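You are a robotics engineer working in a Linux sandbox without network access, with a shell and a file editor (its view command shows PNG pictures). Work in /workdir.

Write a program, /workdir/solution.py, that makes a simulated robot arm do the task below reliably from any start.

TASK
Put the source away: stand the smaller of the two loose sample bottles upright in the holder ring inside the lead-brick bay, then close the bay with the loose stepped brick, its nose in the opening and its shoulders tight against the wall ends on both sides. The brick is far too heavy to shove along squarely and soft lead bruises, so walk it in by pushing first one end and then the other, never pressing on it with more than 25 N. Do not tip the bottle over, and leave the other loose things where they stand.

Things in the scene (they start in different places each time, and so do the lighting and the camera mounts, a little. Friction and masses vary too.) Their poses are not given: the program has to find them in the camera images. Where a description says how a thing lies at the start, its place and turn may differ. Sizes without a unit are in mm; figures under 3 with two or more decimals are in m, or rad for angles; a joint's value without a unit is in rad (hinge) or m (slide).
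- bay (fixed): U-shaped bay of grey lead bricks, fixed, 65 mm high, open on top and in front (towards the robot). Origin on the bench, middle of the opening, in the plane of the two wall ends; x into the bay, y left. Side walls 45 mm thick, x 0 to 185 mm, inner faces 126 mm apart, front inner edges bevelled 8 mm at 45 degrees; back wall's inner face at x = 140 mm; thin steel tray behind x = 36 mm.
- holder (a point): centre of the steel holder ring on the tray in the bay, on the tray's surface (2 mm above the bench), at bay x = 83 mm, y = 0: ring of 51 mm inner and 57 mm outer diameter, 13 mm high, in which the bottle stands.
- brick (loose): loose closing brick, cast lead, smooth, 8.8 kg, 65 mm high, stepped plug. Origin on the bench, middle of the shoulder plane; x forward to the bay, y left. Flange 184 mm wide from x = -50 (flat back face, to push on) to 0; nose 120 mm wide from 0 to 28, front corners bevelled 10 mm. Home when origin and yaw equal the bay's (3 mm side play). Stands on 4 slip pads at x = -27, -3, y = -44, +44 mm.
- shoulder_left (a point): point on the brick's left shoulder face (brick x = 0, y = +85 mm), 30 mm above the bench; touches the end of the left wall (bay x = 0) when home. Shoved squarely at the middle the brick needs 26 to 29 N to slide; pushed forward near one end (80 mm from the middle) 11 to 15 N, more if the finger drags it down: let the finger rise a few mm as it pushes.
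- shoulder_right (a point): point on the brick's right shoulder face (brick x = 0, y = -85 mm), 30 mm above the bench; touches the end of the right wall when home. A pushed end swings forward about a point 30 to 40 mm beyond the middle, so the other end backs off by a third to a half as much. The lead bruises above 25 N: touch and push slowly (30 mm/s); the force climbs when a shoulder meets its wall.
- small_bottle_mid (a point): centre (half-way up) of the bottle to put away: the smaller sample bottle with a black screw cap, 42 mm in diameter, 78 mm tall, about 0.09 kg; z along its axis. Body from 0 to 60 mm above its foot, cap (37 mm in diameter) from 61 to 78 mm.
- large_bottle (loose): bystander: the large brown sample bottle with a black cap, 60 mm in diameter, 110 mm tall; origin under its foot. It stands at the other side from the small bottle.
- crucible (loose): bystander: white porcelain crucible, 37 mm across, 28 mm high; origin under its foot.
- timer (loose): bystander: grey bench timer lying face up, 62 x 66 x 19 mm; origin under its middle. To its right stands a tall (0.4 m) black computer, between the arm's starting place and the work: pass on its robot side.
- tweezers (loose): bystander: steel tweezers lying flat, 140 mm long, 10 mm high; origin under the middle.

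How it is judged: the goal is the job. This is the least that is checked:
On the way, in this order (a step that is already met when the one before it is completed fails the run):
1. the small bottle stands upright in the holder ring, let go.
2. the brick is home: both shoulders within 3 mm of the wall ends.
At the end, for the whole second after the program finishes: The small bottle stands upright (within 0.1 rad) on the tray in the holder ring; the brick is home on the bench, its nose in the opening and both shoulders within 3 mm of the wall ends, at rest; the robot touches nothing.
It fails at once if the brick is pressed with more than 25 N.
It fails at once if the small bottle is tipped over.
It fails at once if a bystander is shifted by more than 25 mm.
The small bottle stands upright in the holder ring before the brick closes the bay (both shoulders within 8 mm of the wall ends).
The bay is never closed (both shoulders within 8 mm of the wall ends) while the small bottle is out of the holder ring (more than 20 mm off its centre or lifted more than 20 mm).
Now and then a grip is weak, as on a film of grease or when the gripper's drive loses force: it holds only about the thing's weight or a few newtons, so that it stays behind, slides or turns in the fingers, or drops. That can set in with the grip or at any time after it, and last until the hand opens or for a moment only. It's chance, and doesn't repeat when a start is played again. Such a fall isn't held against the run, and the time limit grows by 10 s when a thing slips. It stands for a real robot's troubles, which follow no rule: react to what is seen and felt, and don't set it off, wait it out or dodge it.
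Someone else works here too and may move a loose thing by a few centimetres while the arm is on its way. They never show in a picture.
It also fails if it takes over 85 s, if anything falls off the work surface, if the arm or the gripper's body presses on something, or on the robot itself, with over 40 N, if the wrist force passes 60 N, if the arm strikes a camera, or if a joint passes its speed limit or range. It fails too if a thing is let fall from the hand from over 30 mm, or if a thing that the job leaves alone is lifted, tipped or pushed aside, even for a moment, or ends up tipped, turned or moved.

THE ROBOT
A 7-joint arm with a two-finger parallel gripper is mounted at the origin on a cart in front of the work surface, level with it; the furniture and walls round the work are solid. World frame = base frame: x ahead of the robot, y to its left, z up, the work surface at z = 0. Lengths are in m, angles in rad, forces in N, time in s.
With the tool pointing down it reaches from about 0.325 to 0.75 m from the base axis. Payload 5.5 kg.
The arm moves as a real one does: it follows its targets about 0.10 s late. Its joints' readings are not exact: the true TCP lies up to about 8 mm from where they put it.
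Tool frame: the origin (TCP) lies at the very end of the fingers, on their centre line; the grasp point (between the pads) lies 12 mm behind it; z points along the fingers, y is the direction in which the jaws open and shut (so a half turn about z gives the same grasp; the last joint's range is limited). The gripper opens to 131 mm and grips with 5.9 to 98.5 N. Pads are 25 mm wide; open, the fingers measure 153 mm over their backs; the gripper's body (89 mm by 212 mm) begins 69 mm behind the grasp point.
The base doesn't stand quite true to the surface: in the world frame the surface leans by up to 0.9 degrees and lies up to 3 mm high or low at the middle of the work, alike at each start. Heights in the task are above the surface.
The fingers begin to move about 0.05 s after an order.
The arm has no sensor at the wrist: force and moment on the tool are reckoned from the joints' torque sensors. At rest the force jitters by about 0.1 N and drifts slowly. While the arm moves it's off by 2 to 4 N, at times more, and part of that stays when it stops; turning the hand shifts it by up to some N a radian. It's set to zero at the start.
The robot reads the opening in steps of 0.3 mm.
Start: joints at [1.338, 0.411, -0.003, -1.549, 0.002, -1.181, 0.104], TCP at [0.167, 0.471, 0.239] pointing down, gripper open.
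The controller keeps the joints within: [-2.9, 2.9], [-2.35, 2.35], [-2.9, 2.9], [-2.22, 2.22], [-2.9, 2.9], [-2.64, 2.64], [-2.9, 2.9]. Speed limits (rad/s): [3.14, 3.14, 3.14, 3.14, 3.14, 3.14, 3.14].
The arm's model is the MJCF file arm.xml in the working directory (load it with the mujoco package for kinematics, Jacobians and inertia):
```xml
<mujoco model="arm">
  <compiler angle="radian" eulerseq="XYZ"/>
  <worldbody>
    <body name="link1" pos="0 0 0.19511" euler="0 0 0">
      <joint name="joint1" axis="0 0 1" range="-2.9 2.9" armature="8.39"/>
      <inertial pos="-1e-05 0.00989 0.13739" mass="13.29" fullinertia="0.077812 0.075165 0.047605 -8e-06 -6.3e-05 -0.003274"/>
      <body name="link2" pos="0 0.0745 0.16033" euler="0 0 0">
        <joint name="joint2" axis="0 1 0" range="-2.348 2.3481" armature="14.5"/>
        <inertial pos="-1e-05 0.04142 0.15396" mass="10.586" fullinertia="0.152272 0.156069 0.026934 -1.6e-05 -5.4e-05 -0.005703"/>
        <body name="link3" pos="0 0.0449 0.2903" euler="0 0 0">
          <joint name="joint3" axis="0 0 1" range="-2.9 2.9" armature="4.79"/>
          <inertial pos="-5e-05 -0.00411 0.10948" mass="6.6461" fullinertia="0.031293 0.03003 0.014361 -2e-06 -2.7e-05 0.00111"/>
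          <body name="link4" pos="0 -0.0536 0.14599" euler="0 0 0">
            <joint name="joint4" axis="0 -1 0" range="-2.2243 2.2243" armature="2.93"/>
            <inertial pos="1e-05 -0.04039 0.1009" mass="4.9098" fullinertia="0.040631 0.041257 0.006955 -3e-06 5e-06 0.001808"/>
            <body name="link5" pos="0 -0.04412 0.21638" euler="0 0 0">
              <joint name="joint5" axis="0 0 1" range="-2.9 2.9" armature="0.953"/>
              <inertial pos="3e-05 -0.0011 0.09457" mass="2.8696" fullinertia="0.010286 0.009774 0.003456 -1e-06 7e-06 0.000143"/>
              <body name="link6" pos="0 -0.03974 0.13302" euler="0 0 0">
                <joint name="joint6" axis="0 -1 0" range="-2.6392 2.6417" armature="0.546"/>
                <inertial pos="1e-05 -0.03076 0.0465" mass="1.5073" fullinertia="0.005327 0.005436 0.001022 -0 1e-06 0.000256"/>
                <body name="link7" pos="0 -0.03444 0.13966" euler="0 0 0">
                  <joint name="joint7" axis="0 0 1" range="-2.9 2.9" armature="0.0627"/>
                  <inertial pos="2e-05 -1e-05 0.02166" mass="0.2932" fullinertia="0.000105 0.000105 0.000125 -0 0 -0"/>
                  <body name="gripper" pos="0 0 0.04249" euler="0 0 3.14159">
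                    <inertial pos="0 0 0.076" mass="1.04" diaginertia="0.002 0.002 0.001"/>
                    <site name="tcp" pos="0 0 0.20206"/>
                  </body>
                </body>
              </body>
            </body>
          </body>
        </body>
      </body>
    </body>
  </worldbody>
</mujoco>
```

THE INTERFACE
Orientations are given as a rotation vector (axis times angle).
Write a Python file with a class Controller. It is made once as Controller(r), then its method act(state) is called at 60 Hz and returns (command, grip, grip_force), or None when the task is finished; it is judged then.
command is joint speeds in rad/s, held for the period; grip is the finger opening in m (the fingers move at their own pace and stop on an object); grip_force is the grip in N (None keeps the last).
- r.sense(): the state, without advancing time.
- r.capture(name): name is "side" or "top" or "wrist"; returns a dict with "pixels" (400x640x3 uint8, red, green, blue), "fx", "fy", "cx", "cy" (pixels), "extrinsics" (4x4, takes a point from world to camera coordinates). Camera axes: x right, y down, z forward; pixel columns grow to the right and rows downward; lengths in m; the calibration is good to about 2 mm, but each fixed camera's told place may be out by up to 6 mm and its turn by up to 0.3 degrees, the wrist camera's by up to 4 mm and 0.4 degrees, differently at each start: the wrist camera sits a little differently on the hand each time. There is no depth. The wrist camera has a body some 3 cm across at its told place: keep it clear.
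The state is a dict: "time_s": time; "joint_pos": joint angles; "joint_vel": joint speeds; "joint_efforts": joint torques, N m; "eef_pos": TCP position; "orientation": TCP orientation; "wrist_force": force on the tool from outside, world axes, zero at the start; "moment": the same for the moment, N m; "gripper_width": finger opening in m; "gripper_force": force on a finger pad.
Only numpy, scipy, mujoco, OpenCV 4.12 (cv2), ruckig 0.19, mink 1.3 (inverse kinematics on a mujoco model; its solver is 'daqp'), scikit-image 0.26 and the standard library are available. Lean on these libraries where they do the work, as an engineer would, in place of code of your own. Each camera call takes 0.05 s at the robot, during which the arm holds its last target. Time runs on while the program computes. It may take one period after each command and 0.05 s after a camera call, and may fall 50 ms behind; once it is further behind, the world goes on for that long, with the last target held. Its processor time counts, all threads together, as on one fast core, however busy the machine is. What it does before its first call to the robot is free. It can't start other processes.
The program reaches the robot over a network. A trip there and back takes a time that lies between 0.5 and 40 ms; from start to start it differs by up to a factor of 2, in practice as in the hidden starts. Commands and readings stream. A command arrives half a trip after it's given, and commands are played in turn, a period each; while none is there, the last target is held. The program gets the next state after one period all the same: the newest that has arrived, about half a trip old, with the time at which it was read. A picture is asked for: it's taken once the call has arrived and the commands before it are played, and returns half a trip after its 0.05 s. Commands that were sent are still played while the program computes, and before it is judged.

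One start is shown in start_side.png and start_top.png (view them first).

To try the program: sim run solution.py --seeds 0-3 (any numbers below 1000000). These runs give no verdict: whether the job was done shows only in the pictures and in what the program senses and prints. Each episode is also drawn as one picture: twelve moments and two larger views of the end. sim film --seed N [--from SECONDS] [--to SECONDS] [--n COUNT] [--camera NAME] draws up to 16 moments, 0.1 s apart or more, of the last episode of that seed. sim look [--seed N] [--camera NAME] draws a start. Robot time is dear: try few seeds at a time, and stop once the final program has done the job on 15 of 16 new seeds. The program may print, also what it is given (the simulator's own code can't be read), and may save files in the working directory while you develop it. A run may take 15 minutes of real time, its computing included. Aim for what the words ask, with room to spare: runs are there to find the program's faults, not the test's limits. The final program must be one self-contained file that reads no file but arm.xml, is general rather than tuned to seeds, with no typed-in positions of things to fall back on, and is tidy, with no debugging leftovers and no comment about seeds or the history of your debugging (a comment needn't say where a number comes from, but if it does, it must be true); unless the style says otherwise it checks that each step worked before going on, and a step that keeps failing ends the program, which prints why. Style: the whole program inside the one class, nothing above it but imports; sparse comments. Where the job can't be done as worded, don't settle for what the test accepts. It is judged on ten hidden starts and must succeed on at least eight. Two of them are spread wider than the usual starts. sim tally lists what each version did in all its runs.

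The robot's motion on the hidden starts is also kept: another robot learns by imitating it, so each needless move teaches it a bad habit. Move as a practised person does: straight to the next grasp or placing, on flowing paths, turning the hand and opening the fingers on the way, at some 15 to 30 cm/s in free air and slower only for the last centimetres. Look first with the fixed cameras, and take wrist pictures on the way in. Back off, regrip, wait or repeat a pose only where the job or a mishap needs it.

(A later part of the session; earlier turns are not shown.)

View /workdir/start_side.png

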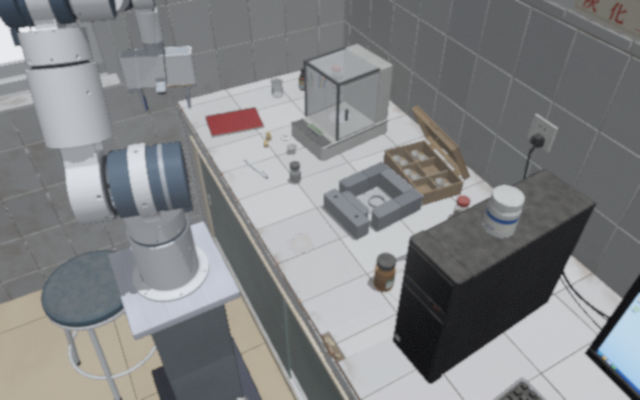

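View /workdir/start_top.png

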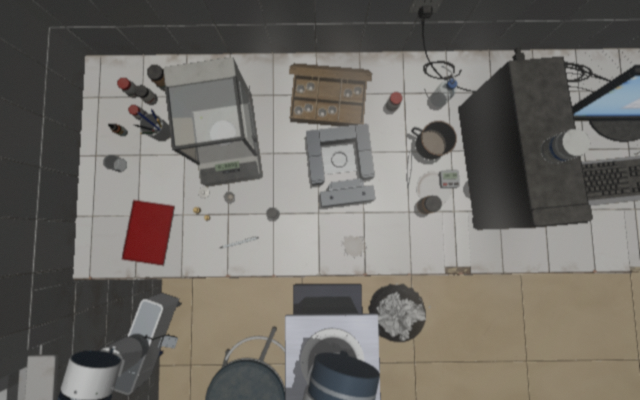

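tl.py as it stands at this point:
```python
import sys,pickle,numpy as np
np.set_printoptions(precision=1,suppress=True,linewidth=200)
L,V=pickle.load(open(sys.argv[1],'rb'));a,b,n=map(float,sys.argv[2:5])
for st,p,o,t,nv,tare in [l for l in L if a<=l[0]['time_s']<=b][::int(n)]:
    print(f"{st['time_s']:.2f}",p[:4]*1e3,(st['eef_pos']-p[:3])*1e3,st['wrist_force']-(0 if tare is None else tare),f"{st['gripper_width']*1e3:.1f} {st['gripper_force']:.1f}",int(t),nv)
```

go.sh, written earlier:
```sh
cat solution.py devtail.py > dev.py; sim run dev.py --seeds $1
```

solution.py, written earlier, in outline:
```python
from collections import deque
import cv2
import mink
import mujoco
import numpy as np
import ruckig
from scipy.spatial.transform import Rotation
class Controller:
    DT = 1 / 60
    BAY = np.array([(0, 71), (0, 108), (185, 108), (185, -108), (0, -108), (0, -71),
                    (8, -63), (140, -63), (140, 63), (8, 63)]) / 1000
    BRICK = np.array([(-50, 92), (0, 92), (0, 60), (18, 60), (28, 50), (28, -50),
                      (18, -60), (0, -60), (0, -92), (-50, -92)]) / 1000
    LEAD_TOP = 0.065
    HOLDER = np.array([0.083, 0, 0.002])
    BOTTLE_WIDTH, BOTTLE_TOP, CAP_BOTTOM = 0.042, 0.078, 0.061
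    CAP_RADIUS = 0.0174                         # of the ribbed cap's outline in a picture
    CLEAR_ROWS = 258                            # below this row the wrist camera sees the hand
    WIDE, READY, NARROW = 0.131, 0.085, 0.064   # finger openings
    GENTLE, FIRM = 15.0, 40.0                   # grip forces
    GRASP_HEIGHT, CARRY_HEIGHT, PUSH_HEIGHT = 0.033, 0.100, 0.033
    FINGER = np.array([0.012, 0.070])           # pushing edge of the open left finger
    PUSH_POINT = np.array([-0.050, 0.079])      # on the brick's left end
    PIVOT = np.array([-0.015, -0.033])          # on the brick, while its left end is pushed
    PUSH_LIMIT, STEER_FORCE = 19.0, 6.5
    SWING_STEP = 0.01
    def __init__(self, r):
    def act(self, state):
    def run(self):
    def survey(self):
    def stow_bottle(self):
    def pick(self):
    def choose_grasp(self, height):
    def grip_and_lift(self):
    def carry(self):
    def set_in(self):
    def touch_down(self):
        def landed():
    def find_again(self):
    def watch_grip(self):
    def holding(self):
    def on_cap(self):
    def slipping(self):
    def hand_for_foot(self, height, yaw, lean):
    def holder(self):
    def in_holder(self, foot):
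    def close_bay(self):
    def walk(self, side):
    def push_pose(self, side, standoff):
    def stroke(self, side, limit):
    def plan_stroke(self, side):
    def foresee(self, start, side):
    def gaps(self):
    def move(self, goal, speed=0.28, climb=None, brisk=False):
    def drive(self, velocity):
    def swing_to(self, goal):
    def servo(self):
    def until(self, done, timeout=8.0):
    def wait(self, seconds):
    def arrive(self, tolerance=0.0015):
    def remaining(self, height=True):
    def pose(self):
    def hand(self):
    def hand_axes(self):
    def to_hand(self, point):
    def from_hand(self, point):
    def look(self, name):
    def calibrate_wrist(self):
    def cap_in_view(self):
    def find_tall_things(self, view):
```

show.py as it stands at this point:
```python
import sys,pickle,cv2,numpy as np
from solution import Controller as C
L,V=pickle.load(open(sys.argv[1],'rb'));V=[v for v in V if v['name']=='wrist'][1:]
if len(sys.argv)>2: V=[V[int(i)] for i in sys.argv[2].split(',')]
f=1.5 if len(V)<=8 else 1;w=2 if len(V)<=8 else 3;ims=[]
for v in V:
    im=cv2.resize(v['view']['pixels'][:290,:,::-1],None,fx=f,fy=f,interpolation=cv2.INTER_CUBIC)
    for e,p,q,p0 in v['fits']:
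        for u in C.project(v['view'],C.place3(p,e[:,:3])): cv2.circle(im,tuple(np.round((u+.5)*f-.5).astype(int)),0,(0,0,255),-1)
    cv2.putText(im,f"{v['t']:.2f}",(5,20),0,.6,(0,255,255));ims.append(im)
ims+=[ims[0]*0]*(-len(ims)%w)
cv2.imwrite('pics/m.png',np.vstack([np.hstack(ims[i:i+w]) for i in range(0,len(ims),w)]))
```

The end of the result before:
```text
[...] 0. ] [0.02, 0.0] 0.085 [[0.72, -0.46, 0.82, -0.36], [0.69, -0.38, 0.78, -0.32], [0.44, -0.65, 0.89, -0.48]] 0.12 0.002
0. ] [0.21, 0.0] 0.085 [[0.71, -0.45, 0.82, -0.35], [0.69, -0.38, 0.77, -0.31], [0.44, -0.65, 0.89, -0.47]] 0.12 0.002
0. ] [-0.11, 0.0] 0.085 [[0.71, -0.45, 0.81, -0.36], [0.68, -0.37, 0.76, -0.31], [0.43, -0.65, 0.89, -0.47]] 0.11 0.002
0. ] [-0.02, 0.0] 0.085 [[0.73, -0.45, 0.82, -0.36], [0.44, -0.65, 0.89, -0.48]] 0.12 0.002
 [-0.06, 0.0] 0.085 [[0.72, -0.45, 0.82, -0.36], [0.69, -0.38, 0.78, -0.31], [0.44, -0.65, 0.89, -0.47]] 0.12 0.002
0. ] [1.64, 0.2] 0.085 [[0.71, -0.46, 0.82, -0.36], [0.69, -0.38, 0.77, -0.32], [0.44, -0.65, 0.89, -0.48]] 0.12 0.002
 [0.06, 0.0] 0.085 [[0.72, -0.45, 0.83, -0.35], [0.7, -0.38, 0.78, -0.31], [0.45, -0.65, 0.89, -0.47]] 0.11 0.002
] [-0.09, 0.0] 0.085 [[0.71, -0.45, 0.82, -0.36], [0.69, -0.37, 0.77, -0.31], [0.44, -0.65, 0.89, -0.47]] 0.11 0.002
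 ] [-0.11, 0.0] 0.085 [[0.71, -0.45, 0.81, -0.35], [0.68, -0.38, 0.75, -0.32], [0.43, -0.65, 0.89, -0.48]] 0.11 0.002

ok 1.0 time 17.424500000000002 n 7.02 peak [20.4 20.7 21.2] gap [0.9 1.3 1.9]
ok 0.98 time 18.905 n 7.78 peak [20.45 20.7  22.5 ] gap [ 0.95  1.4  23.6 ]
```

```bash
cd /workdir; cat solution.py devtail.py > dev.py; sim run dev.py --seeds 8,2,11 || (sh go.sh 8; sh go.sh 2; sh go.sh 11)
```

```text
seed 8: ran (28.62 s, 0.15 s of it while the program computed)
  peaks (forces smoothed over 0.04 s; joint_speed as a share of its limit): {'wrist_N': 22.55, 'joint_speed': 0.43}; upsets: ['small_bottle was moved 16 mm at 3.6 s']
  printed:
    0.00 survey bay [575.5  19.8   0.2  -0.   -0.2  67. ] bottle [ 440. -440.    0.] mount [-1.1  0.   0. ]
    4.04 bottle [ 454.8 -427.9   -5. ] [1.0] hand [ 439.1 -431.1  134.6]
    4.58 bottle [ 454.6 -427.5   -5.7] [1.0] hand [ 453.4 -432.   117.1]
    8.26 holder True [658.7  35.5   2.9] [ 0.7 -5.1 59.3] foot [ 0.4 -0.5 31.1] [0.89, 0.88]
    9.00 holder True [657.6  35.3   1.8] [ 1.4 -6.8 60.2] foot [ 1.2 -0.3 30.2] [0.76, 0.92]
    10.15 down [0.8 1.2 2.7]
    10.78 bottle [658.   35.1   3.6] [0.94] hand [653.9  33.6  75.1]
    11.67 brick [-28.1  -2.4 -42.3  -0.1] gaps [24.5 31.7] bay [573.3  28.1   0.1  60.2] [0.81, 0.75] 
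    12.41 brick [-27.8  -2.6 -42.9   1.3] gaps [24.2 31.5] bay [573.9  27.3  -0.2  60.3] [0.76, 0.86] 
    15.43 brick [-19.1   5.4 225.2   0.7] gaps [38.1  0.1] bay [574.3  27.4   0.6  60.5] [0.74, 0.96] side -1 [19.] blocked True max 19.5 med [11.4  7.9  0.6]
    18.54 brick [ -7.7  -2.6 -91.6   0.9] gaps [-0.1 15.5] bay [573.8  28.1   0.3  60.8] [0.68, 0.79] side 1 [19.] blocked True max 22.5 med [12.3 -3.9  0.6]
    21.19 brick [-2.6  1.  43.7  1. ] gaps [ 6.4 -1.1] bay [574.1  27.7   0.4  60.9] [0.73, 0.82] side -1 [19.] blocked True max 20.8 med [12.2  4.6 -0.3]
    23.01 brick [ -1.1  -0.5 -17.9   1. ] gaps [-0.4  2.6] bay [574.   28.1   0.2  61. ] [0.72, 0.8] side 1 [19.] blocked True max 22.2 med [11.  -0.9  0.4]
    24.82 brick [ 0.5 -0.  13.3  1. ] gaps [ 0.7 -1.6] bay [573.8  27.8   0.5  61.2] [0.71, 0.78] side -1 [19.] blocked True max 19.8 med [10.9 -0.  -2.7]
    26.51 brick [ 0.2 -0.2 -5.1  1. ] gaps [-0.6  0.3] bay [574.   28.1   0.2  61.4] [0.71, 0.8] side 1 [19.] blocked True max 19.2 med [13.1  4.4 -3.5]
    27.13 brick [ 0.1 -0.3 -6.2  1.3] gaps [-0.6  0.4] bay [573.4  27.8   0.3  60.4] [0.71, 0.84] 
    Done: the bottle is in the holder and the bay is closed.
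    d/run_573_11337.pk
seed 2: ran (30.01 s, 0.15 s of it while the program computed)
  peaks (forces smoothed over 0.04 s; joint_speed as a share of its limit): {'wrist_N': 21.77, 'joint_speed': 0.32}; upsets: ['small_bottle was moved 19 mm at 3.3 s']
  printed:
    0.00 survey bay [ 598.1    0.4   -0.    -0.    -0.  -101.1] bottle [ 578. -348.    0.] mount [1.1 2.1 0. ]
    3.83 bottle [ 595.6 -356.3   -3.7] [1.0] hand [ 577.  -335.2  133.4]
    4.37 bottle [ 596.  -355.8   -4.8] [1.0] hand [ 592.5 -355.1  112.7]
    7.55 holder True [675.5  -1.7   1.5] [   0.1   -5.1 -107.9] foot [-10.4   0.3  30.8] [0.73, 0.8]
    8.30 holder True [674.9  -2.2  -0.2] [   2.    -8.9 -109.5] foot [-9.6  0.2 29.7] [0.74, 0.84]
    9.38 down [1.8 0.4 3.8]
    9.97 bottle [676.7  -2.    2.8] [0.95] hand [675.4  -2.7  72.2]
    10.86 brick [ -30.4    2.5 -151.4    1.8] gaps [17.6 43.3] bay [ 591.1    4.9   -2.9 -109.1] [0.83, 0.68] 
    11.59 brick [ -30.4    2.7 -153.9    1.2] gaps [17.3 43.4] bay [ 591.4    3.8   -2.5 -108.4] [0.77, 0.8] 
    14.14 brick [-22.1   6.9 161.6   0.9] gaps [35.8  8.4] bay [ 591.8    3.7   -1.8 -107.3] [0.72, 0.94] side -1 [19.] blocked False max 12.7 med [ 8.9 -3.1 -0. ]
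    17.15 brick [ -11.5   -1.1 -132.2    0.9] gaps [ 0.3 22.7] bay [ 591.4    4.2   -1.9 -107.1] [0.73, 0.77] side 1 [19.] blocked True max 22.2 med [11.6 -5.9  0.6]
    18.88 brick [-6.4  0.  42.9  0.8] gaps [10.   2.7] bay [ 591.     4.2   -1.7 -107.1] [0.74, 0.78] side -1 [19.] blocked False max 11.3 med [ 7.8 -5.   0.8]
    20.73 brick [ -5.   -0.7 -61.5   0.7] gaps [-0.3 10.2] bay [ 591.4    4.3   -2.  -107.1] [0.72, 0.74] side 1 [19.] blocked True max 20.2 med [11.   3.4  0. ]
    23.02 brick [-1.9  0.1 41.   0.7] gaps [ 5.3 -1.6] bay [ 591.3    4.2   -1.7 -106.9] [0.71, 0.86] side -1 [19.] blocked True max 19.8 med [ 9.2 -3.7 -0.6]
    24.79 brick [ -0.8  -0.4 -17.4   0.8] gaps [-0.6  2.3] bay [ 591.3    4.3   -1.9 -106.9] [0.72, 0.7] side 1 [19.] blocked True max 20.9 med [9.4 3.9 0.5]
    26.46 brick [ 0.4 -0.  15.5  0.8] gaps [ 0.9 -1.7] bay [ 591.3    4.2   -1.7 -106.8] [0.73, 0.78] side -1 [19.] blocked True max 21.0 med [10.5 -2.6 -2.4]
    27.94 brick [ 0.5 -0.1 -3.4  0.9] gaps [-0.8 -0.2] bay [ 591.2    4.3   -1.9 -106.7] [0.76, 0.72] side 1 [19.] blocked True max 20.7 med [11.9  1.6 -1.3]
    28.56 brick [ 0.3 -0.  -2.4  0.5] gaps [-0.5 -0.1] bay [ 591.     4.    -1.9 -107.2] [0.58, 0.77] 
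    Done: the bottle is in the holder and the bay is closed.
    d/run_591_11339.pk
seed 11: ran (28.53 s, 0.12 s of it while the program computed)
  peaks (forces smoothed over 0.04 s; joint_speed as a share of its limit): {'wrist_N': 21.39, 'joint_speed': 0.31}
  printed:
    0.00 survey bay [ 487.9 -102.5    0.1   -0.1   -0.  -113.6] bottle [514. 338.   0.] mount [1.6 2.1 0. ]
    1.59 bottle [518.9 345.9   0.3] [0.67] hand [436.1 363.9 155. ]
    2.08 bottle [518.9 347.7  -0.2] [0.97] hand [517.9 339.7 121.2]
    5.60 holder True [ 578.6 -109.3   -2.1] [   2.7    0.7 -119.1] foot [ 1.5  0.4 32.3] [0.77, 1.0]
    6.36 holder True [ 579.1 -105.    -3.9] [   5.3   -2.3 -118.1] foot [ 2.1  0.4 31.4] [0.79, 1.0]
    7.16 down [0.4 1.6 6.2]
    7.76 bottle [ 578.9 -103.7    0.3] [0.74] hand [ 574.3 -105.1   73.4]
    8.62 brick [ -34.5    6.1 -129.5    0.6] gaps [23.5 45.5] bay [ 495.3  -96.7   -5.1 -117.9] [0.55, 0.67] 
    9.42 brick [ -34.1    7.1 -131.9    0.7] gaps [22.9 45.2] bay [ 495.   -97.7   -5.1 -117.9] [0.75, 0.87] 
    11.87 brick [ -28.2   -0.3 -324.1    1.2] gaps [ 1.2 55.3] bay [ 495.3  -96.8   -4.2 -118. ] [0.65, 0.73] side 1 [19.] blocked True max 20.1 med [ 7.4 -8.5  0.4]
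    16.03 brick [-14.    3.1 166.7   0.6] gaps [28.1 -0.1] bay [ 495.8  -97.4   -3.8 -118.2] [0.7, 0.64] side -1 [19.] blocked True max 18.3 med [ 8.9 -4.   0.7]
    18.47 brick [ -6.1  -2.1 -58.2   0.8] gaps [ 1.2 11.1] bay [ 495.6  -96.9   -3.9 -118.2] [0.69, 0.56] side 1 [19.] blocked False max 14.2 med [ 9.9 -3.4  0.5]
    20.72 brick [-2.3  0.6 43.3  0.5] gaps [ 5.9 -1.4] bay [ 495.1  -97.2   -3.8 -117.9] [0.69, 0.67] side -1 [19.] blocked True max 20.6 med [10.8  3.   1.2]
    22.88 brick [ -0.5  -0.1 -23.5   0.9] gaps [-1.5  2.5] bay [ 494.8  -96.8   -3.9 -117.8] [0.71, 0.62] side 1 [19.] blocked True max 19.0 med [11.   0.1 -3.1]
    24.78 brick [ 0.2  0.2 13.6  0.8] gaps [ 1.  -1.4] bay [ 495.3  -97.1   -3.8 -117.9] [0.71, 0.66] side -1 [19.] blocked True max 19.5 med [11.6 -5.3 -1.9]
    26.48 brick [ 0.7 -0.1 -8.9  0.9] gaps [-1.5  0. ] bay [ 495.   -96.8   -4.  -118. ] [0.75, 0.69] side 1 [19.] blocked True max 19.2 med [14.8 -0.6 -1.8]
    27.09 brick [-0.3 -0.6 -6.5  0.7] gaps [-0.3  0.8] bay [ 494.8  -97.    -3.9 -118.4] [0.59, 0.57] 
    Done: the bottle is in the holder and the bay is closed.
    d/run_495_11338.pk
seed 2 drawn, picture: /workdir/pics/film_27_2.png
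seed 8 drawn, picture: /workdir/pics/film_27_8.png
seed 11 drawn, picture: /workdir/pics/film_27_11.png
3 run
```

```bash
cd /workdir; python tl.py d/run_573_11337.pk 17.7 19.6 2; echo; python tl.py d/run_573_11337.pk 22.0 23.3 2; python show.py d/run_495_11338.pk 0,2,3,4,5,7,9,14; sed -i 's/0,(0,0,255),-1/1,(0,0,255),-1/' show.py;python show.py d/run_495_11338.pk 0,2,3,4,5,7,9,14
```

View /workdir/pics/m.png

View /workdir/pics/film_27_8.png

```text
17.71 [504.2  29.1  34.1 -26.8] [-5.5  1.3 -0.1] [-13.4   5.4  -0.8] 131.0 6.0 1 10
17.74 [504.4  29.2  34.1 -30.3] [-5.4  1.4 -0.1] [-13.1   5.6  -1.3] 131.0 6.0 1 10
17.77 [504.5  29.3  34.1 -33.9] [-5.4  1.4 -0.1] [-13.8   4.7  -0.7] 131.0 5.9 1 10
17.81 [504.7  29.3  34.1 -37.8] [-5.3  1.4 -0.1] [-12.9   3.5  -1. ] 131.0 5.8 1 10
17.84 [504.9  29.4  34.2 -42.1] [-5.2  1.4 -0.1] [-11.4   3.4  -0.8] 131.0 5.8 1 10
17.88 [505.1  29.4  34.2 -46.6] [-5.3  1.5 -0.1] [-11.    3.3  -0.1] 131.0 5.8 1 10
17.91 [505.3  29.5  34.2 -51.1] [-5.3  1.6 -0.1] [-10.9   3.9  -0.6] 131.0 5.8 1 10
17.94 [505.4  29.5  34.2 -55.5] [-5.4  1.6 -0.1] [-11.3   4.7  -0.7] 131.0 5.9 1 10
17.98 [505.6  29.6  34.2 -60. ] [-5.5  1.6 -0.1] [-11.4   4.3  -0. ] 131.0 6.0 1 10
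18.01 [505.8  29.7  34.3 -64.4] [-5.5  1.6 -0.1] [-12.3   5.7  -0.1] 131.0 6.0 1 10
18.04 [506.   29.8  34.3 -68.3] [-5.5  1.5 -0.1] [-11.6   6.6  -0.2] 131.0 6.0 1 10
18.07 [506.2  30.   34.3 -72.5] [-5.4  1.4 -0.1] [-11.4   5.6  -1.2] 131.0 6.0 1 10
18.11 [506.3  30.1  34.3 -76.8] [-5.4  1.4 -0.1] [-11.8   5.1  -0.4] 131.0 5.9 1 10
18.14 [506.5  30.2  34.3 -81.2] [-5.3  1.4 -0.1] [-11.7   5.1  -0.5] 131.0 5.8 1 10
18.18 [506.7  30.3  34.3 -85.7] [-5.3  1.4 -0.1] [-11.5   6.3  -0.3] 131.0 5.8 1 10
18.21 [506.9  30.4  34.3 -89.9] [-5.3  1.4 -0.1] [-10.8   6.3  -1.3] 131.0 5.8 1 10
18.24 [507.1  30.6  34.3 -94.4] [-5.3  1.4 -0.1] [-10.    5.6  -1.4] 131.0 5.9 1 10
18.27 [507.3  30.7  34.3 -98.8] [-5.4  1.5 -0.1] [-11.    6.2  -1.8] 131.0 6.0 1 10
18.31 [ 507.5   30.8   34.3 -103.1] [-5.7  1.4 -0.2] [-11.7   6.4  -1. ] 131.0 6.6 1 10
18.34 [ 507.6   30.9   34.4 -106.8] [-6.1  1.4 -0.2] [-13.4   5.8   0.6] 131.0 7.3 1 10
18.38 [ 507.8   31.    34.4 -109.8] [-6.5  1.4 -0.3] [-14.7   6.3   3.1] 131.0 7.9 1 10
18.41 [ 507.9   31.    34.5 -112. ] [-6.9  1.5 -0.4] [-15.5   6.1   4.6] 131.0 8.7 1 10
18.44 [ 507.9   31.1   34.6 -113.2] [-7.1  1.5 -0.4] [-17.6   6.1   6.3] 131.0 9.3 1 10
18.48 [ 506.6   31.1   34.6 -112.9] [-6.1  1.5 -0.4] [-18.7   5.    8.4] 131.0 9.7 1 10
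18.51 [ 505.1   31.1   34.6 -112.9] [-4.7  1.5 -0.4] [-19.1   6.1   8.7] 131.0 10.0 1 10
18.54 [ 504.9   31.1   34.5 -112.8] [-4.6  1.6 -0.4] [-19.8   5.6   9.3] 131.0 10.3 1 11
18.68 [ 505.    30.9   34.5 -112.2] [-5.1  1.8 -0.5] [-16.1   3.5   6.5] 131.0 8.4 1 11
18.71 [ 505.    30.2   34.2 -110. ] [-5.2  2.4 -0.4] [-15.7   4.    6.6] 131.0 8.2 1 11
18.74 [ 504.9   28.8   34.  -105.1] [-5.   3.8 -0.2] [-15.9   4.5   6.8] 131.0 8.3 1 11
18.77 [504.3  26.8  33.8 -97.5] [-4.5  5.8 -0. ] [-16.1   4.1   6.5] 131.0 8.3 1 11
18.81 [503.4  24.4  33.6 -87. ] [-3.6  8.2  0.2] [-16.4   3.9   6.8] 131.0 8.4 1 11
18.84 [502.2  22.1  33.4 -73.9] [-2.3 10.5  0.4] [-16.6   4.2   7.1] 131.0 7.9 1 11
18.88 [501.   19.9  33.3 -58.5] [-0.6 12.5  0.4] [-14.5   5.2   6.9] 131.0 7.3 1 11
18.91 [499.8  18.3  33.3 -42. ] [ 1.1 13.6  0.2] [-11.7   5.    2.8] 131.0 5.8 1 11
18.94 [498.8  17.5  33.3 -25.5] [ 2.7 12.9 -0.3] [-6.4  5.   0.9] 131.0 3.8 1 11
18.98 [498.2  17.3  33.3 -10.1] [ 3.8 10.7 -0.8] [-3.2  3.1 -0. ] 131.0 1.6 1 11
19.01 [497.9  17.2  33.3   3.1] [ 4.5  7.7 -1. ] [0.8 1.1 0.6] 131.0 0.0 1 11
19.04 [497.8  17.2  33.3  13.6] [ 4.3  5.2 -0.9] [ 0.7 -0.3 -0. ] 131.0 0.0 1 11
19.07 [497.8  17.2  33.3  21.3] [ 3.4  3.5 -0.8] [-0.4 -0.2  0.8] 131.0 0.0 1 11
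19.11 [497.8  17.2  33.3  26.2] [ 2.5  2.8 -0.8] [-0.8 -0.   1.2] 131.0 0.0 1 11
19.14 [497.8  17.2  33.3  28.5] [ 2.1  2.5 -0.7] [-1.7 -0.3 -0.2] 131.0 0.0 1 11
19.18 [498.1  17.2  33.3  28.9] [ 1.8  2.4 -0.5] [-0.7  0.6  0.7] 131.0 0.0 1 11
19.21 [498.6  17.2  33.3  29. ] [ 1.4  2.4 -0.5] [-0.1  1.1  0.3] 131.0 0.0 1 11
19.24 [499.1  17.2  33.3  29. ] [ 0.9  2.7 -0.5] [ 0.1  1.6 -0.2] 131.0 0.3 1 11
19.27 [499.6  17.2  33.3  29.2] [ 0.1  2.9 -0.6] [-0.4  1.1  0.2] 131.0 0.0 1 11
19.31 [500.1  17.2  33.3  29.3] [-0.5  3.  -0.7] [-0.   1.3  0.4] 131.0 0.0 1 11
19.34 [500.6  17.1  33.3  29.3] [-1.   3.  -0.7] [0.1 1.6 0.9] 131.0 0.2 1 11
19.38 [501.1  17.1  33.3  29.3] [-1.5  2.7 -0.7] [-0.   0.9  0.9] 131.0 0.0 1 11
19.41 [501.6  17.1  33.3  29.3] [-2.   2.5 -0.7] [0.2 0.8 1.4] 131.0 0.1 1 11
19.44 [502.1  17.1  33.3  29.3] [-2.5  2.3 -0.8] [0.4 1.1 0.9] 131.0 0.0 1 11
19.48 [502.6  17.1  33.3  29.5] [-2.9  2.1 -0.7] [-0.7  1.2  0.6] 131.0 0.2 1 11
19.51 [503.1  17.1  33.3  30. ] [-3.2  2.  -0.5] [-1.4  2.1  0.2] 131.0 1.0 1 11
19.54 [503.5  17.2  33.3  30.8] [-3.5  1.8 -0.2] [-1.5  1.3 -0.4] 131.0 1.5 1 11
19.57 [503.9  17.4  33.3  32. ] [-3.7  1.6  0. ] [-4.   1.9 -2. ] 131.0 2.3 1 11

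22.01 [506.8  31.8  33.4  42.8] [-3.   0.  -1.6] [-0.5 -1.6  0.5] 131.0 0.1 1 12
22.04 [507.3  31.8  33.4  42.2] [-3.4  0.1 -1.6] [-2.1 -1.8 -0. ] 131.0 0.4 1 12
22.07 [507.7  31.8  33.4  41.1] [-3.7  0.3 -1.4] [-2.7 -2.1 -0.8] 131.0 1.2 1 12
22.11 [508.1  31.7  33.4  39.5] [-4.   0.4 -1.1] [-4.9 -2.6 -0.9] 131.0 1.8 1 12
22.14 [508.4  31.7  33.4  36.8] [-4.2  0.5 -0.8] [-6.5 -2.7 -1.1] 131.0 2.6 1 12
22.18 [508.7  31.7  33.4  33.6] [-4.4  0.7 -0.6] [-7.9 -3.6 -1.9] 131.0 3.4 1 12
22.21 [509.   31.6  33.4  29.8] [-4.5  0.8 -0.4] [-9.  -3.7 -2.7] 131.0 4.1 1 12
22.24 [509.2  31.5  33.4  25.4] [-4.8  0.9 -0.2] [-10.2  -2.8  -3. ] 131.0 4.6 1 12
22.27 [509.3  31.5  33.3  20.9] [-5.   1.  -0.2] [-10.6  -2.   -3.2] 131.0 4.8 1 12
22.31 [509.5  31.5  33.3  16.5] [-5.   1.1 -0.2] [-11.2  -1.   -2.8] 131.0 5.0 1 12
22.34 [509.7  31.6  33.3  12. ] [-5.   1.2 -0.2] [-10.7   0.6  -2.2] 131.0 5.1 1 12
22.38 [509.9  31.7  33.3   7.6] [-5.   1.3 -0.2] [-9.8  0.8 -3. ] 131.0 5.2 1 12
22.41 [510.1  31.9  33.3   3.3] [-5.   1.3 -0.2] [-10.3   2.5  -2.2] 131.0 5.3 1 12
22.44 [510.3  32.2  33.3  -1.2] [-5.   1.2 -0.2] [-11.    4.3  -0.9] 131.0 5.5 1 12
22.48 [510.4  32.5  33.3  -5.7] [-5.1  1.1 -0.2] [-11.    3.4  -1.1] 131.0 5.7 1 12
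22.51 [510.6  32.7  33.3 -10.1] [-5.2  1.  -0.3] [-10.7   3.1  -0.1] 131.0 5.7 1 12
22.54 [510.8  33.   33.3 -14.6] [-5.2  0.9 -0.3] [-11.6   3.9  -0.4] 131.0 5.8 1 12
22.57 [510.9  33.3  33.3 -19.1] [-5.2  0.9 -0.3] [-10.5   2.7   0. ] 131.0 5.8 1 12
22.61 [511.1  33.5  33.4 -23.5] [-5.1  0.9 -0.3] [-10.7   2.    0.7] 131.0 5.6 1 12
22.64 [511.3  33.6  33.4 -28. ] [-5.   0.9 -0.3] [-10.6   1.1  -0.6] 131.0 5.5 1 12
22.68 [511.5  33.8  33.4 -32.5] [-4.9  1.  -0.3] [-10.8   2.2  -0.2] 131.0 5.4 1 12
22.71 [511.7  34.   33.4 -36.9] [-4.9  1.1 -0.3] [-10.8   2.9  -1.6] 131.0 5.3 1 12
22.74 [511.8  34.2  33.4 -41.4] [-5.1  1.  -0.3] [-11.6   1.5  -1.7] 131.0 5.9 1 12
22.77 [512.   34.3  33.4 -45.7] [-5.5  1.  -0.4] [-13.9   1.5   1.4] 131.0 6.3 1 12
22.81 [512.2  34.4  33.5 -49.3] [-5.9  0.9 -0.5] [-14.3   0.2   3. ] 131.0 7.0 1 12
22.84 [512.3  34.4  33.6 -52.4] [-6.3  1.  -0.6] [-15.6   0.5   4.5] 131.0 7.6 1 12
22.88 [512.4  34.4  33.7 -54.6] [-6.7  1.1 -0.7] [-16.7   0.1   6.4] 131.0 8.2 1 12
22.91 [512.4  34.3  33.8 -55.6] [-6.9  1.2 -0.8] [-18.   -0.1   7.8] 131.0 8.8 1 12
22.94 [511.2  34.2  33.8 -55.3] [-6.   1.3 -0.8] [-18.8   0.    8.3] 131.0 9.2 1 12
22.98 [509.6  34.2  33.8 -55.3] [-4.6  1.4 -0.7] [-20.2   0.4   9.2] 131.0 9.6 1 12
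23.01 [509.4  34.2  33.8 -55.3] [-4.5  1.4 -0.7] [-20.8   1.5   8.9] 131.0 9.7 1 13
23.13 [509.4  34.   33.7 -54.7] [-4.9  1.7 -0.8] [-16.5   1.8   7.9] 131.0 8.1 1 13
23.17 [509.3  33.3  33.5 -52.4] [-4.8  2.4 -0.8] [-15.7   1.7   7.7] 131.0 7.9 1 13
23.20 [508.9  31.7  33.4 -47.6] [-4.5  4.  -0.7] [-15.2   1.5   7.3] 131.0 7.9 1 13
23.23 [508.4  29.5  33.3 -39.9] [-3.9  6.2 -0.6] [-15.3   1.3   7.9] 131.0 8.0 1 13
23.27 [507.8  26.9  33.2 -29.5] [-3.3  8.8 -0.6] [-15.2   1.1   7.7] 131.0 7.9 1 13
23.30 [507.3  24.3  33.2 -16.3] [-2.7 11.4 -0.7] [-14.4   0.4   6.5] 131.0 7.0 1 13
```

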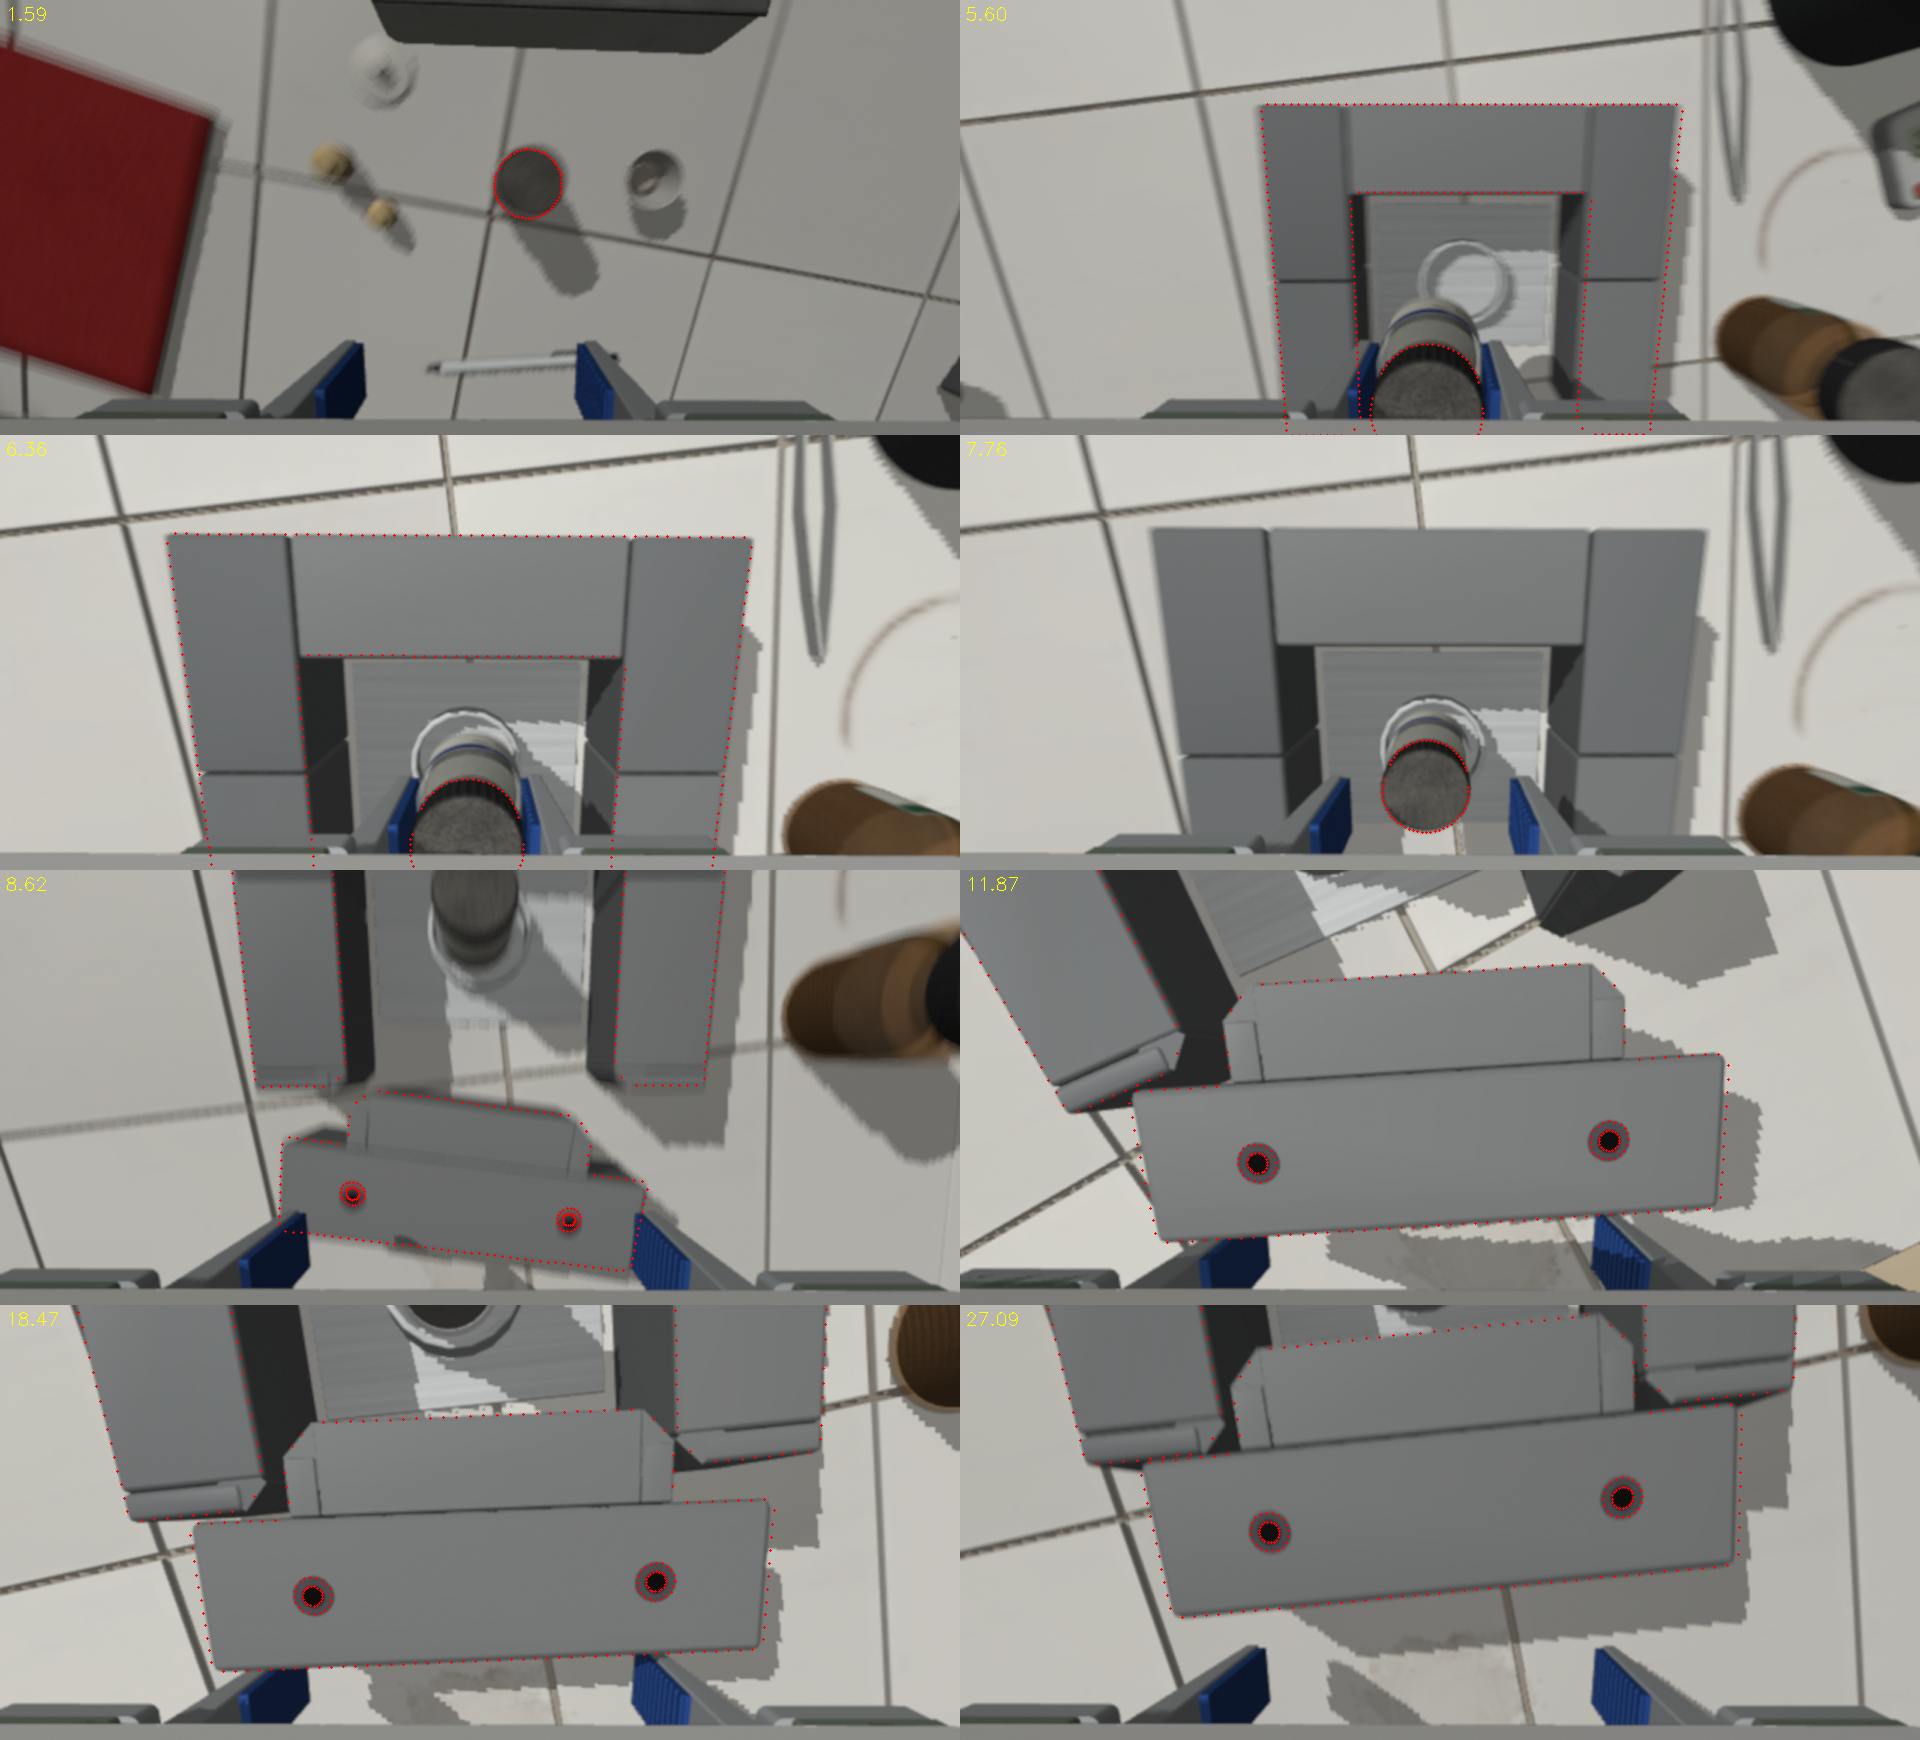

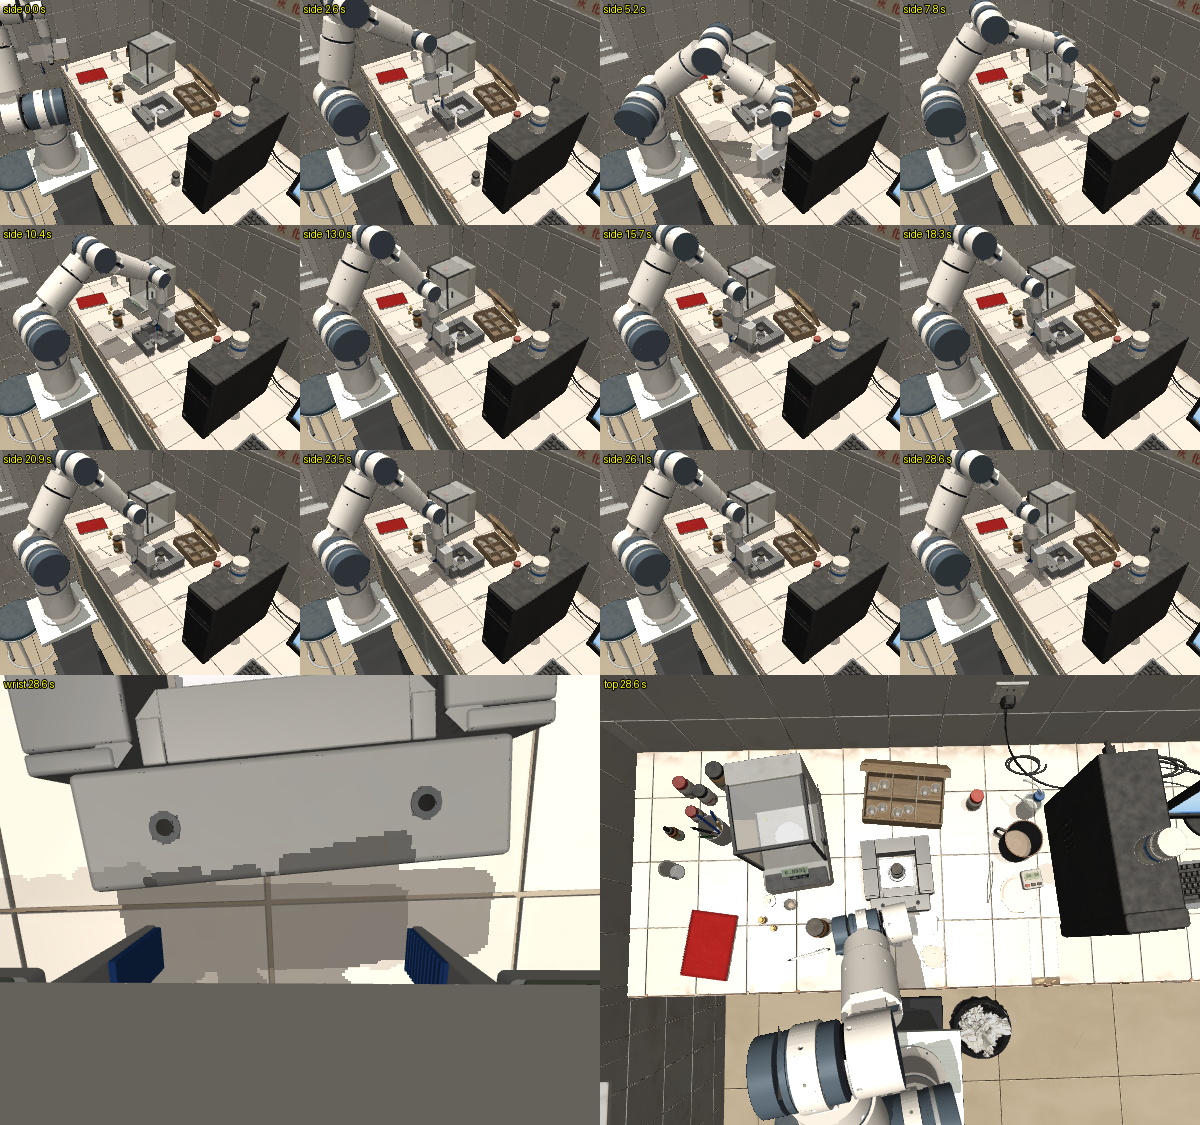

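```bash
cd /workdir; export OMP_NUM_THREADS=1; cat > cal2.py <<'E'
import sys,pickle,cv2,numpy as np,glob
from solution import Controller as C
np.set_printoptions(precision=2,suppress=True,linewidth=200)
c=C.__new__(C);E=c.outline(c.BRICK);o=[]
H=np.vstack([c.circle(r,.065,20)+[-.025,y,0,0,0,0] for y in(-.055,.055) for r in(.0032,.006)])
for f in ['d/run_573_11337.pk','d/run_591_11339.pk','d/run_495_11338.pk','d/run_488_1417.pk']:
  L,V=pickle.load(open(f,'rb'))
  for v in V[-8:-1]:
    w=v['view'];w['log']=np.log(cv2.cvtColor(w['pixels'],cv2.COLOR_RGB2GRAY).astype('f4')+10)
    p,q=c.refine(w,E,v['fits'][0][1],(.02,.004,.008,.2),(6,4,3,2));bay=v['fits'][1][1]
    row=[q,(p-bay)[2]*1e3]
    for s in(0,1):
        h,q2=c.refine(w,H[s*40:s*40+40],p,(.02,1e-5,1e-5,1e-5),(4,3,2));row+=list(c.turn(-p[5])@(h-p)[:2]*1e3)+[q2]
    o.append(row+list(-c.local2(bay,c.place2(p,np.array([(0,.085),(0,-.085)])))[:,0]*1e3))
o=np.array(o);print(o);print(np.median(o,0))
E
python cal2.py
cat > marg.py <<'E'
import pickle,glob,cv2,numpy as np
from solution import Controller as C
c=C.__new__(C)
tops=[pickle.load(open(f,'rb'))[1]['top'] for f in sorted(glob.glob('d/start*.pk'))]+[pickle.load(open(f,'rb'))[1][0]['view'] for f in sorted(glob.glob('d/run_*.pk'),key=lambda f:int(f[:-3].split('_')[-1]))[15:]]
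orig=cv2.minMaxLoc
def spy(m):
    r=orig(m);m=m.copy();cv2.circle(m,r[3],22,0,-1);r2=orig(m);print(f'{r[1]:.2f} {r2[1]:.2f} at',round(.3+r2[3][1]*.002,2),round(-.54+r2[3][0]*.002,2),end=' | ');return r
cv2.minMaxLoc=spy
for v in tops:
    v['log']=np.log(cv2.cvtColor(v['pixels'],cv2.COLOR_RGB2GRAY).astype('f4')+10);v['rows']=400;print(c.scan_bench(v)[:2].round(2))
E
python marg.py
```

```text
[[ 0.81  1.38 -0.25  1.05  0.82 -0.2   0.61  0.65 24.19 31.46]
 [ 0.8   0.56 -0.26  0.52  0.78 -0.38  0.6   0.7  38.   -0.02]
 [ 0.71  0.77 -0.33  0.45  0.8  -0.12  0.42  0.72  0.02 15.51]
 [ 0.81  0.79 -0.24  0.54  0.82 -0.35  0.6   0.75  6.35 -1.05]
 [ 0.83  0.82 -0.38  0.58  0.68 -0.21  0.5   0.75 -0.36  2.7 ]
 [ 0.82  0.69 -0.26  0.52  0.8  -0.41  0.58  0.75  0.66 -1.59]
 [ 0.8   0.84 -0.35  0.47  0.72 -0.23  0.46  0.75 -0.6   0.27]
 [ 0.82  0.85 -0.45  0.06  0.8  -0.21  0.31  0.57  0.48 22.62]
 [ 0.83  0.81 -0.45  0.29  0.82 -0.16  0.58  0.6  10.1   2.61]
 [ 0.75  0.71 -0.23  0.    0.72 -0.01  0.07  0.57 -0.22 10.04]
 [ 0.82  0.73 -0.31  0.28  0.8  -0.35  0.65  0.6   5.34 -1.7 ]
 [ 0.8   0.87 -0.41  0.24  0.85 -0.16  0.28  0.72 -0.49  2.22]
 [ 0.83  0.76 -0.28  0.23  0.8  -0.42  0.51  0.68  0.88 -1.78]
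 [ 0.8   0.88 -0.34  0.23  0.75 -0.29  0.41  0.65 -0.79 -0.3 ]
 [ 0.64  1.07 -0.23 -0.44  0.8  -0.33 -0.59  0.78  0.89 55.21]
 [ 0.68  0.44 -0.36 -0.6   0.78 -0.45 -0.6   0.78 28.09 -0.05]
 [ 0.7   1.04 -0.29  0.06  0.8  -0.2  -0.2   0.8   1.11 11.  ]
 [ 0.76  0.31 -0.27  0.38  0.78 -0.2   0.56  0.78  6.02 -1.49]
 [ 0.66  0.83 -0.16 -0.3   0.78 -0.33 -0.38  0.78 -1.66  2.51]
 [ 0.78  0.49 -0.26 -0.52  0.78 -0.37 -0.55  0.8   0.96 -1.15]
 [ 0.79  0.66 -0.12 -0.56  0.8  -0.37 -0.55  0.8  -1.61  0.16]
 [ 0.72  1.75 -0.28  0.45  0.6  -0.15 -0.1   0.8  42.59 22.47]
 [ 0.8   0.65 -0.61 -0.36  0.65 -0.36 -0.2   0.68  0.39 41.05]
 [ 0.81  0.63 -0.25  0.55  0.62 -0.41  0.72  0.65 18.29 -0.64]
 [ 0.81  0.79 -0.48  0.47  0.62 -0.37  0.54  0.72 -0.58  7.96]
 [ 0.8   0.7  -0.21  0.55  0.53 -0.39  0.78  0.65  4.03 -1.14]
 [ 0.79  0.69 -0.41  0.43  0.7  -0.34  0.6   0.62 -0.61  1.49]
 [ 0.74  0.74 -0.35  0.56  0.65 -0.44  0.9   0.62  0.61 -1.14]]
[ 0.8   0.76 -0.29  0.34  0.78 -0.34  0.48  0.72  0.77  0.88]
0.88 0.61 at 0.73 -0.41 | [ 0.58 -0.3 ]
0.83 0.66 at 0.72 -0.4 | [0.52 0.21]
0.76 0.61 at 0.72 -0.41 | [0.52 0.22]
0.79 0.61 at 0.68 -0.33 | [0.51 0.34]
0.79 0.58 at 0.69 -0.33 | [ 0.58 -0.35]
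0.79 0.64 at 0.56 0.35 | [ 0.46 -0.22]
0.73 0.67 at 0.71 -0.41 | [ 0.55 -0.2 ]
0.79 0.66 at 0.72 -0.41 | [0.53 0.28]
0.71 0.56 at 0.73 -0.41 | [ 0.54 -0.29]
0.92 0.70 at 0.55 0.36 | [0.43 0.16]
0.87 0.63 at 0.7 -0.32 | [ 0.44 -0.44]
0.82 0.64 at 0.73 -0.41 | [ 0.58 -0.25]
```

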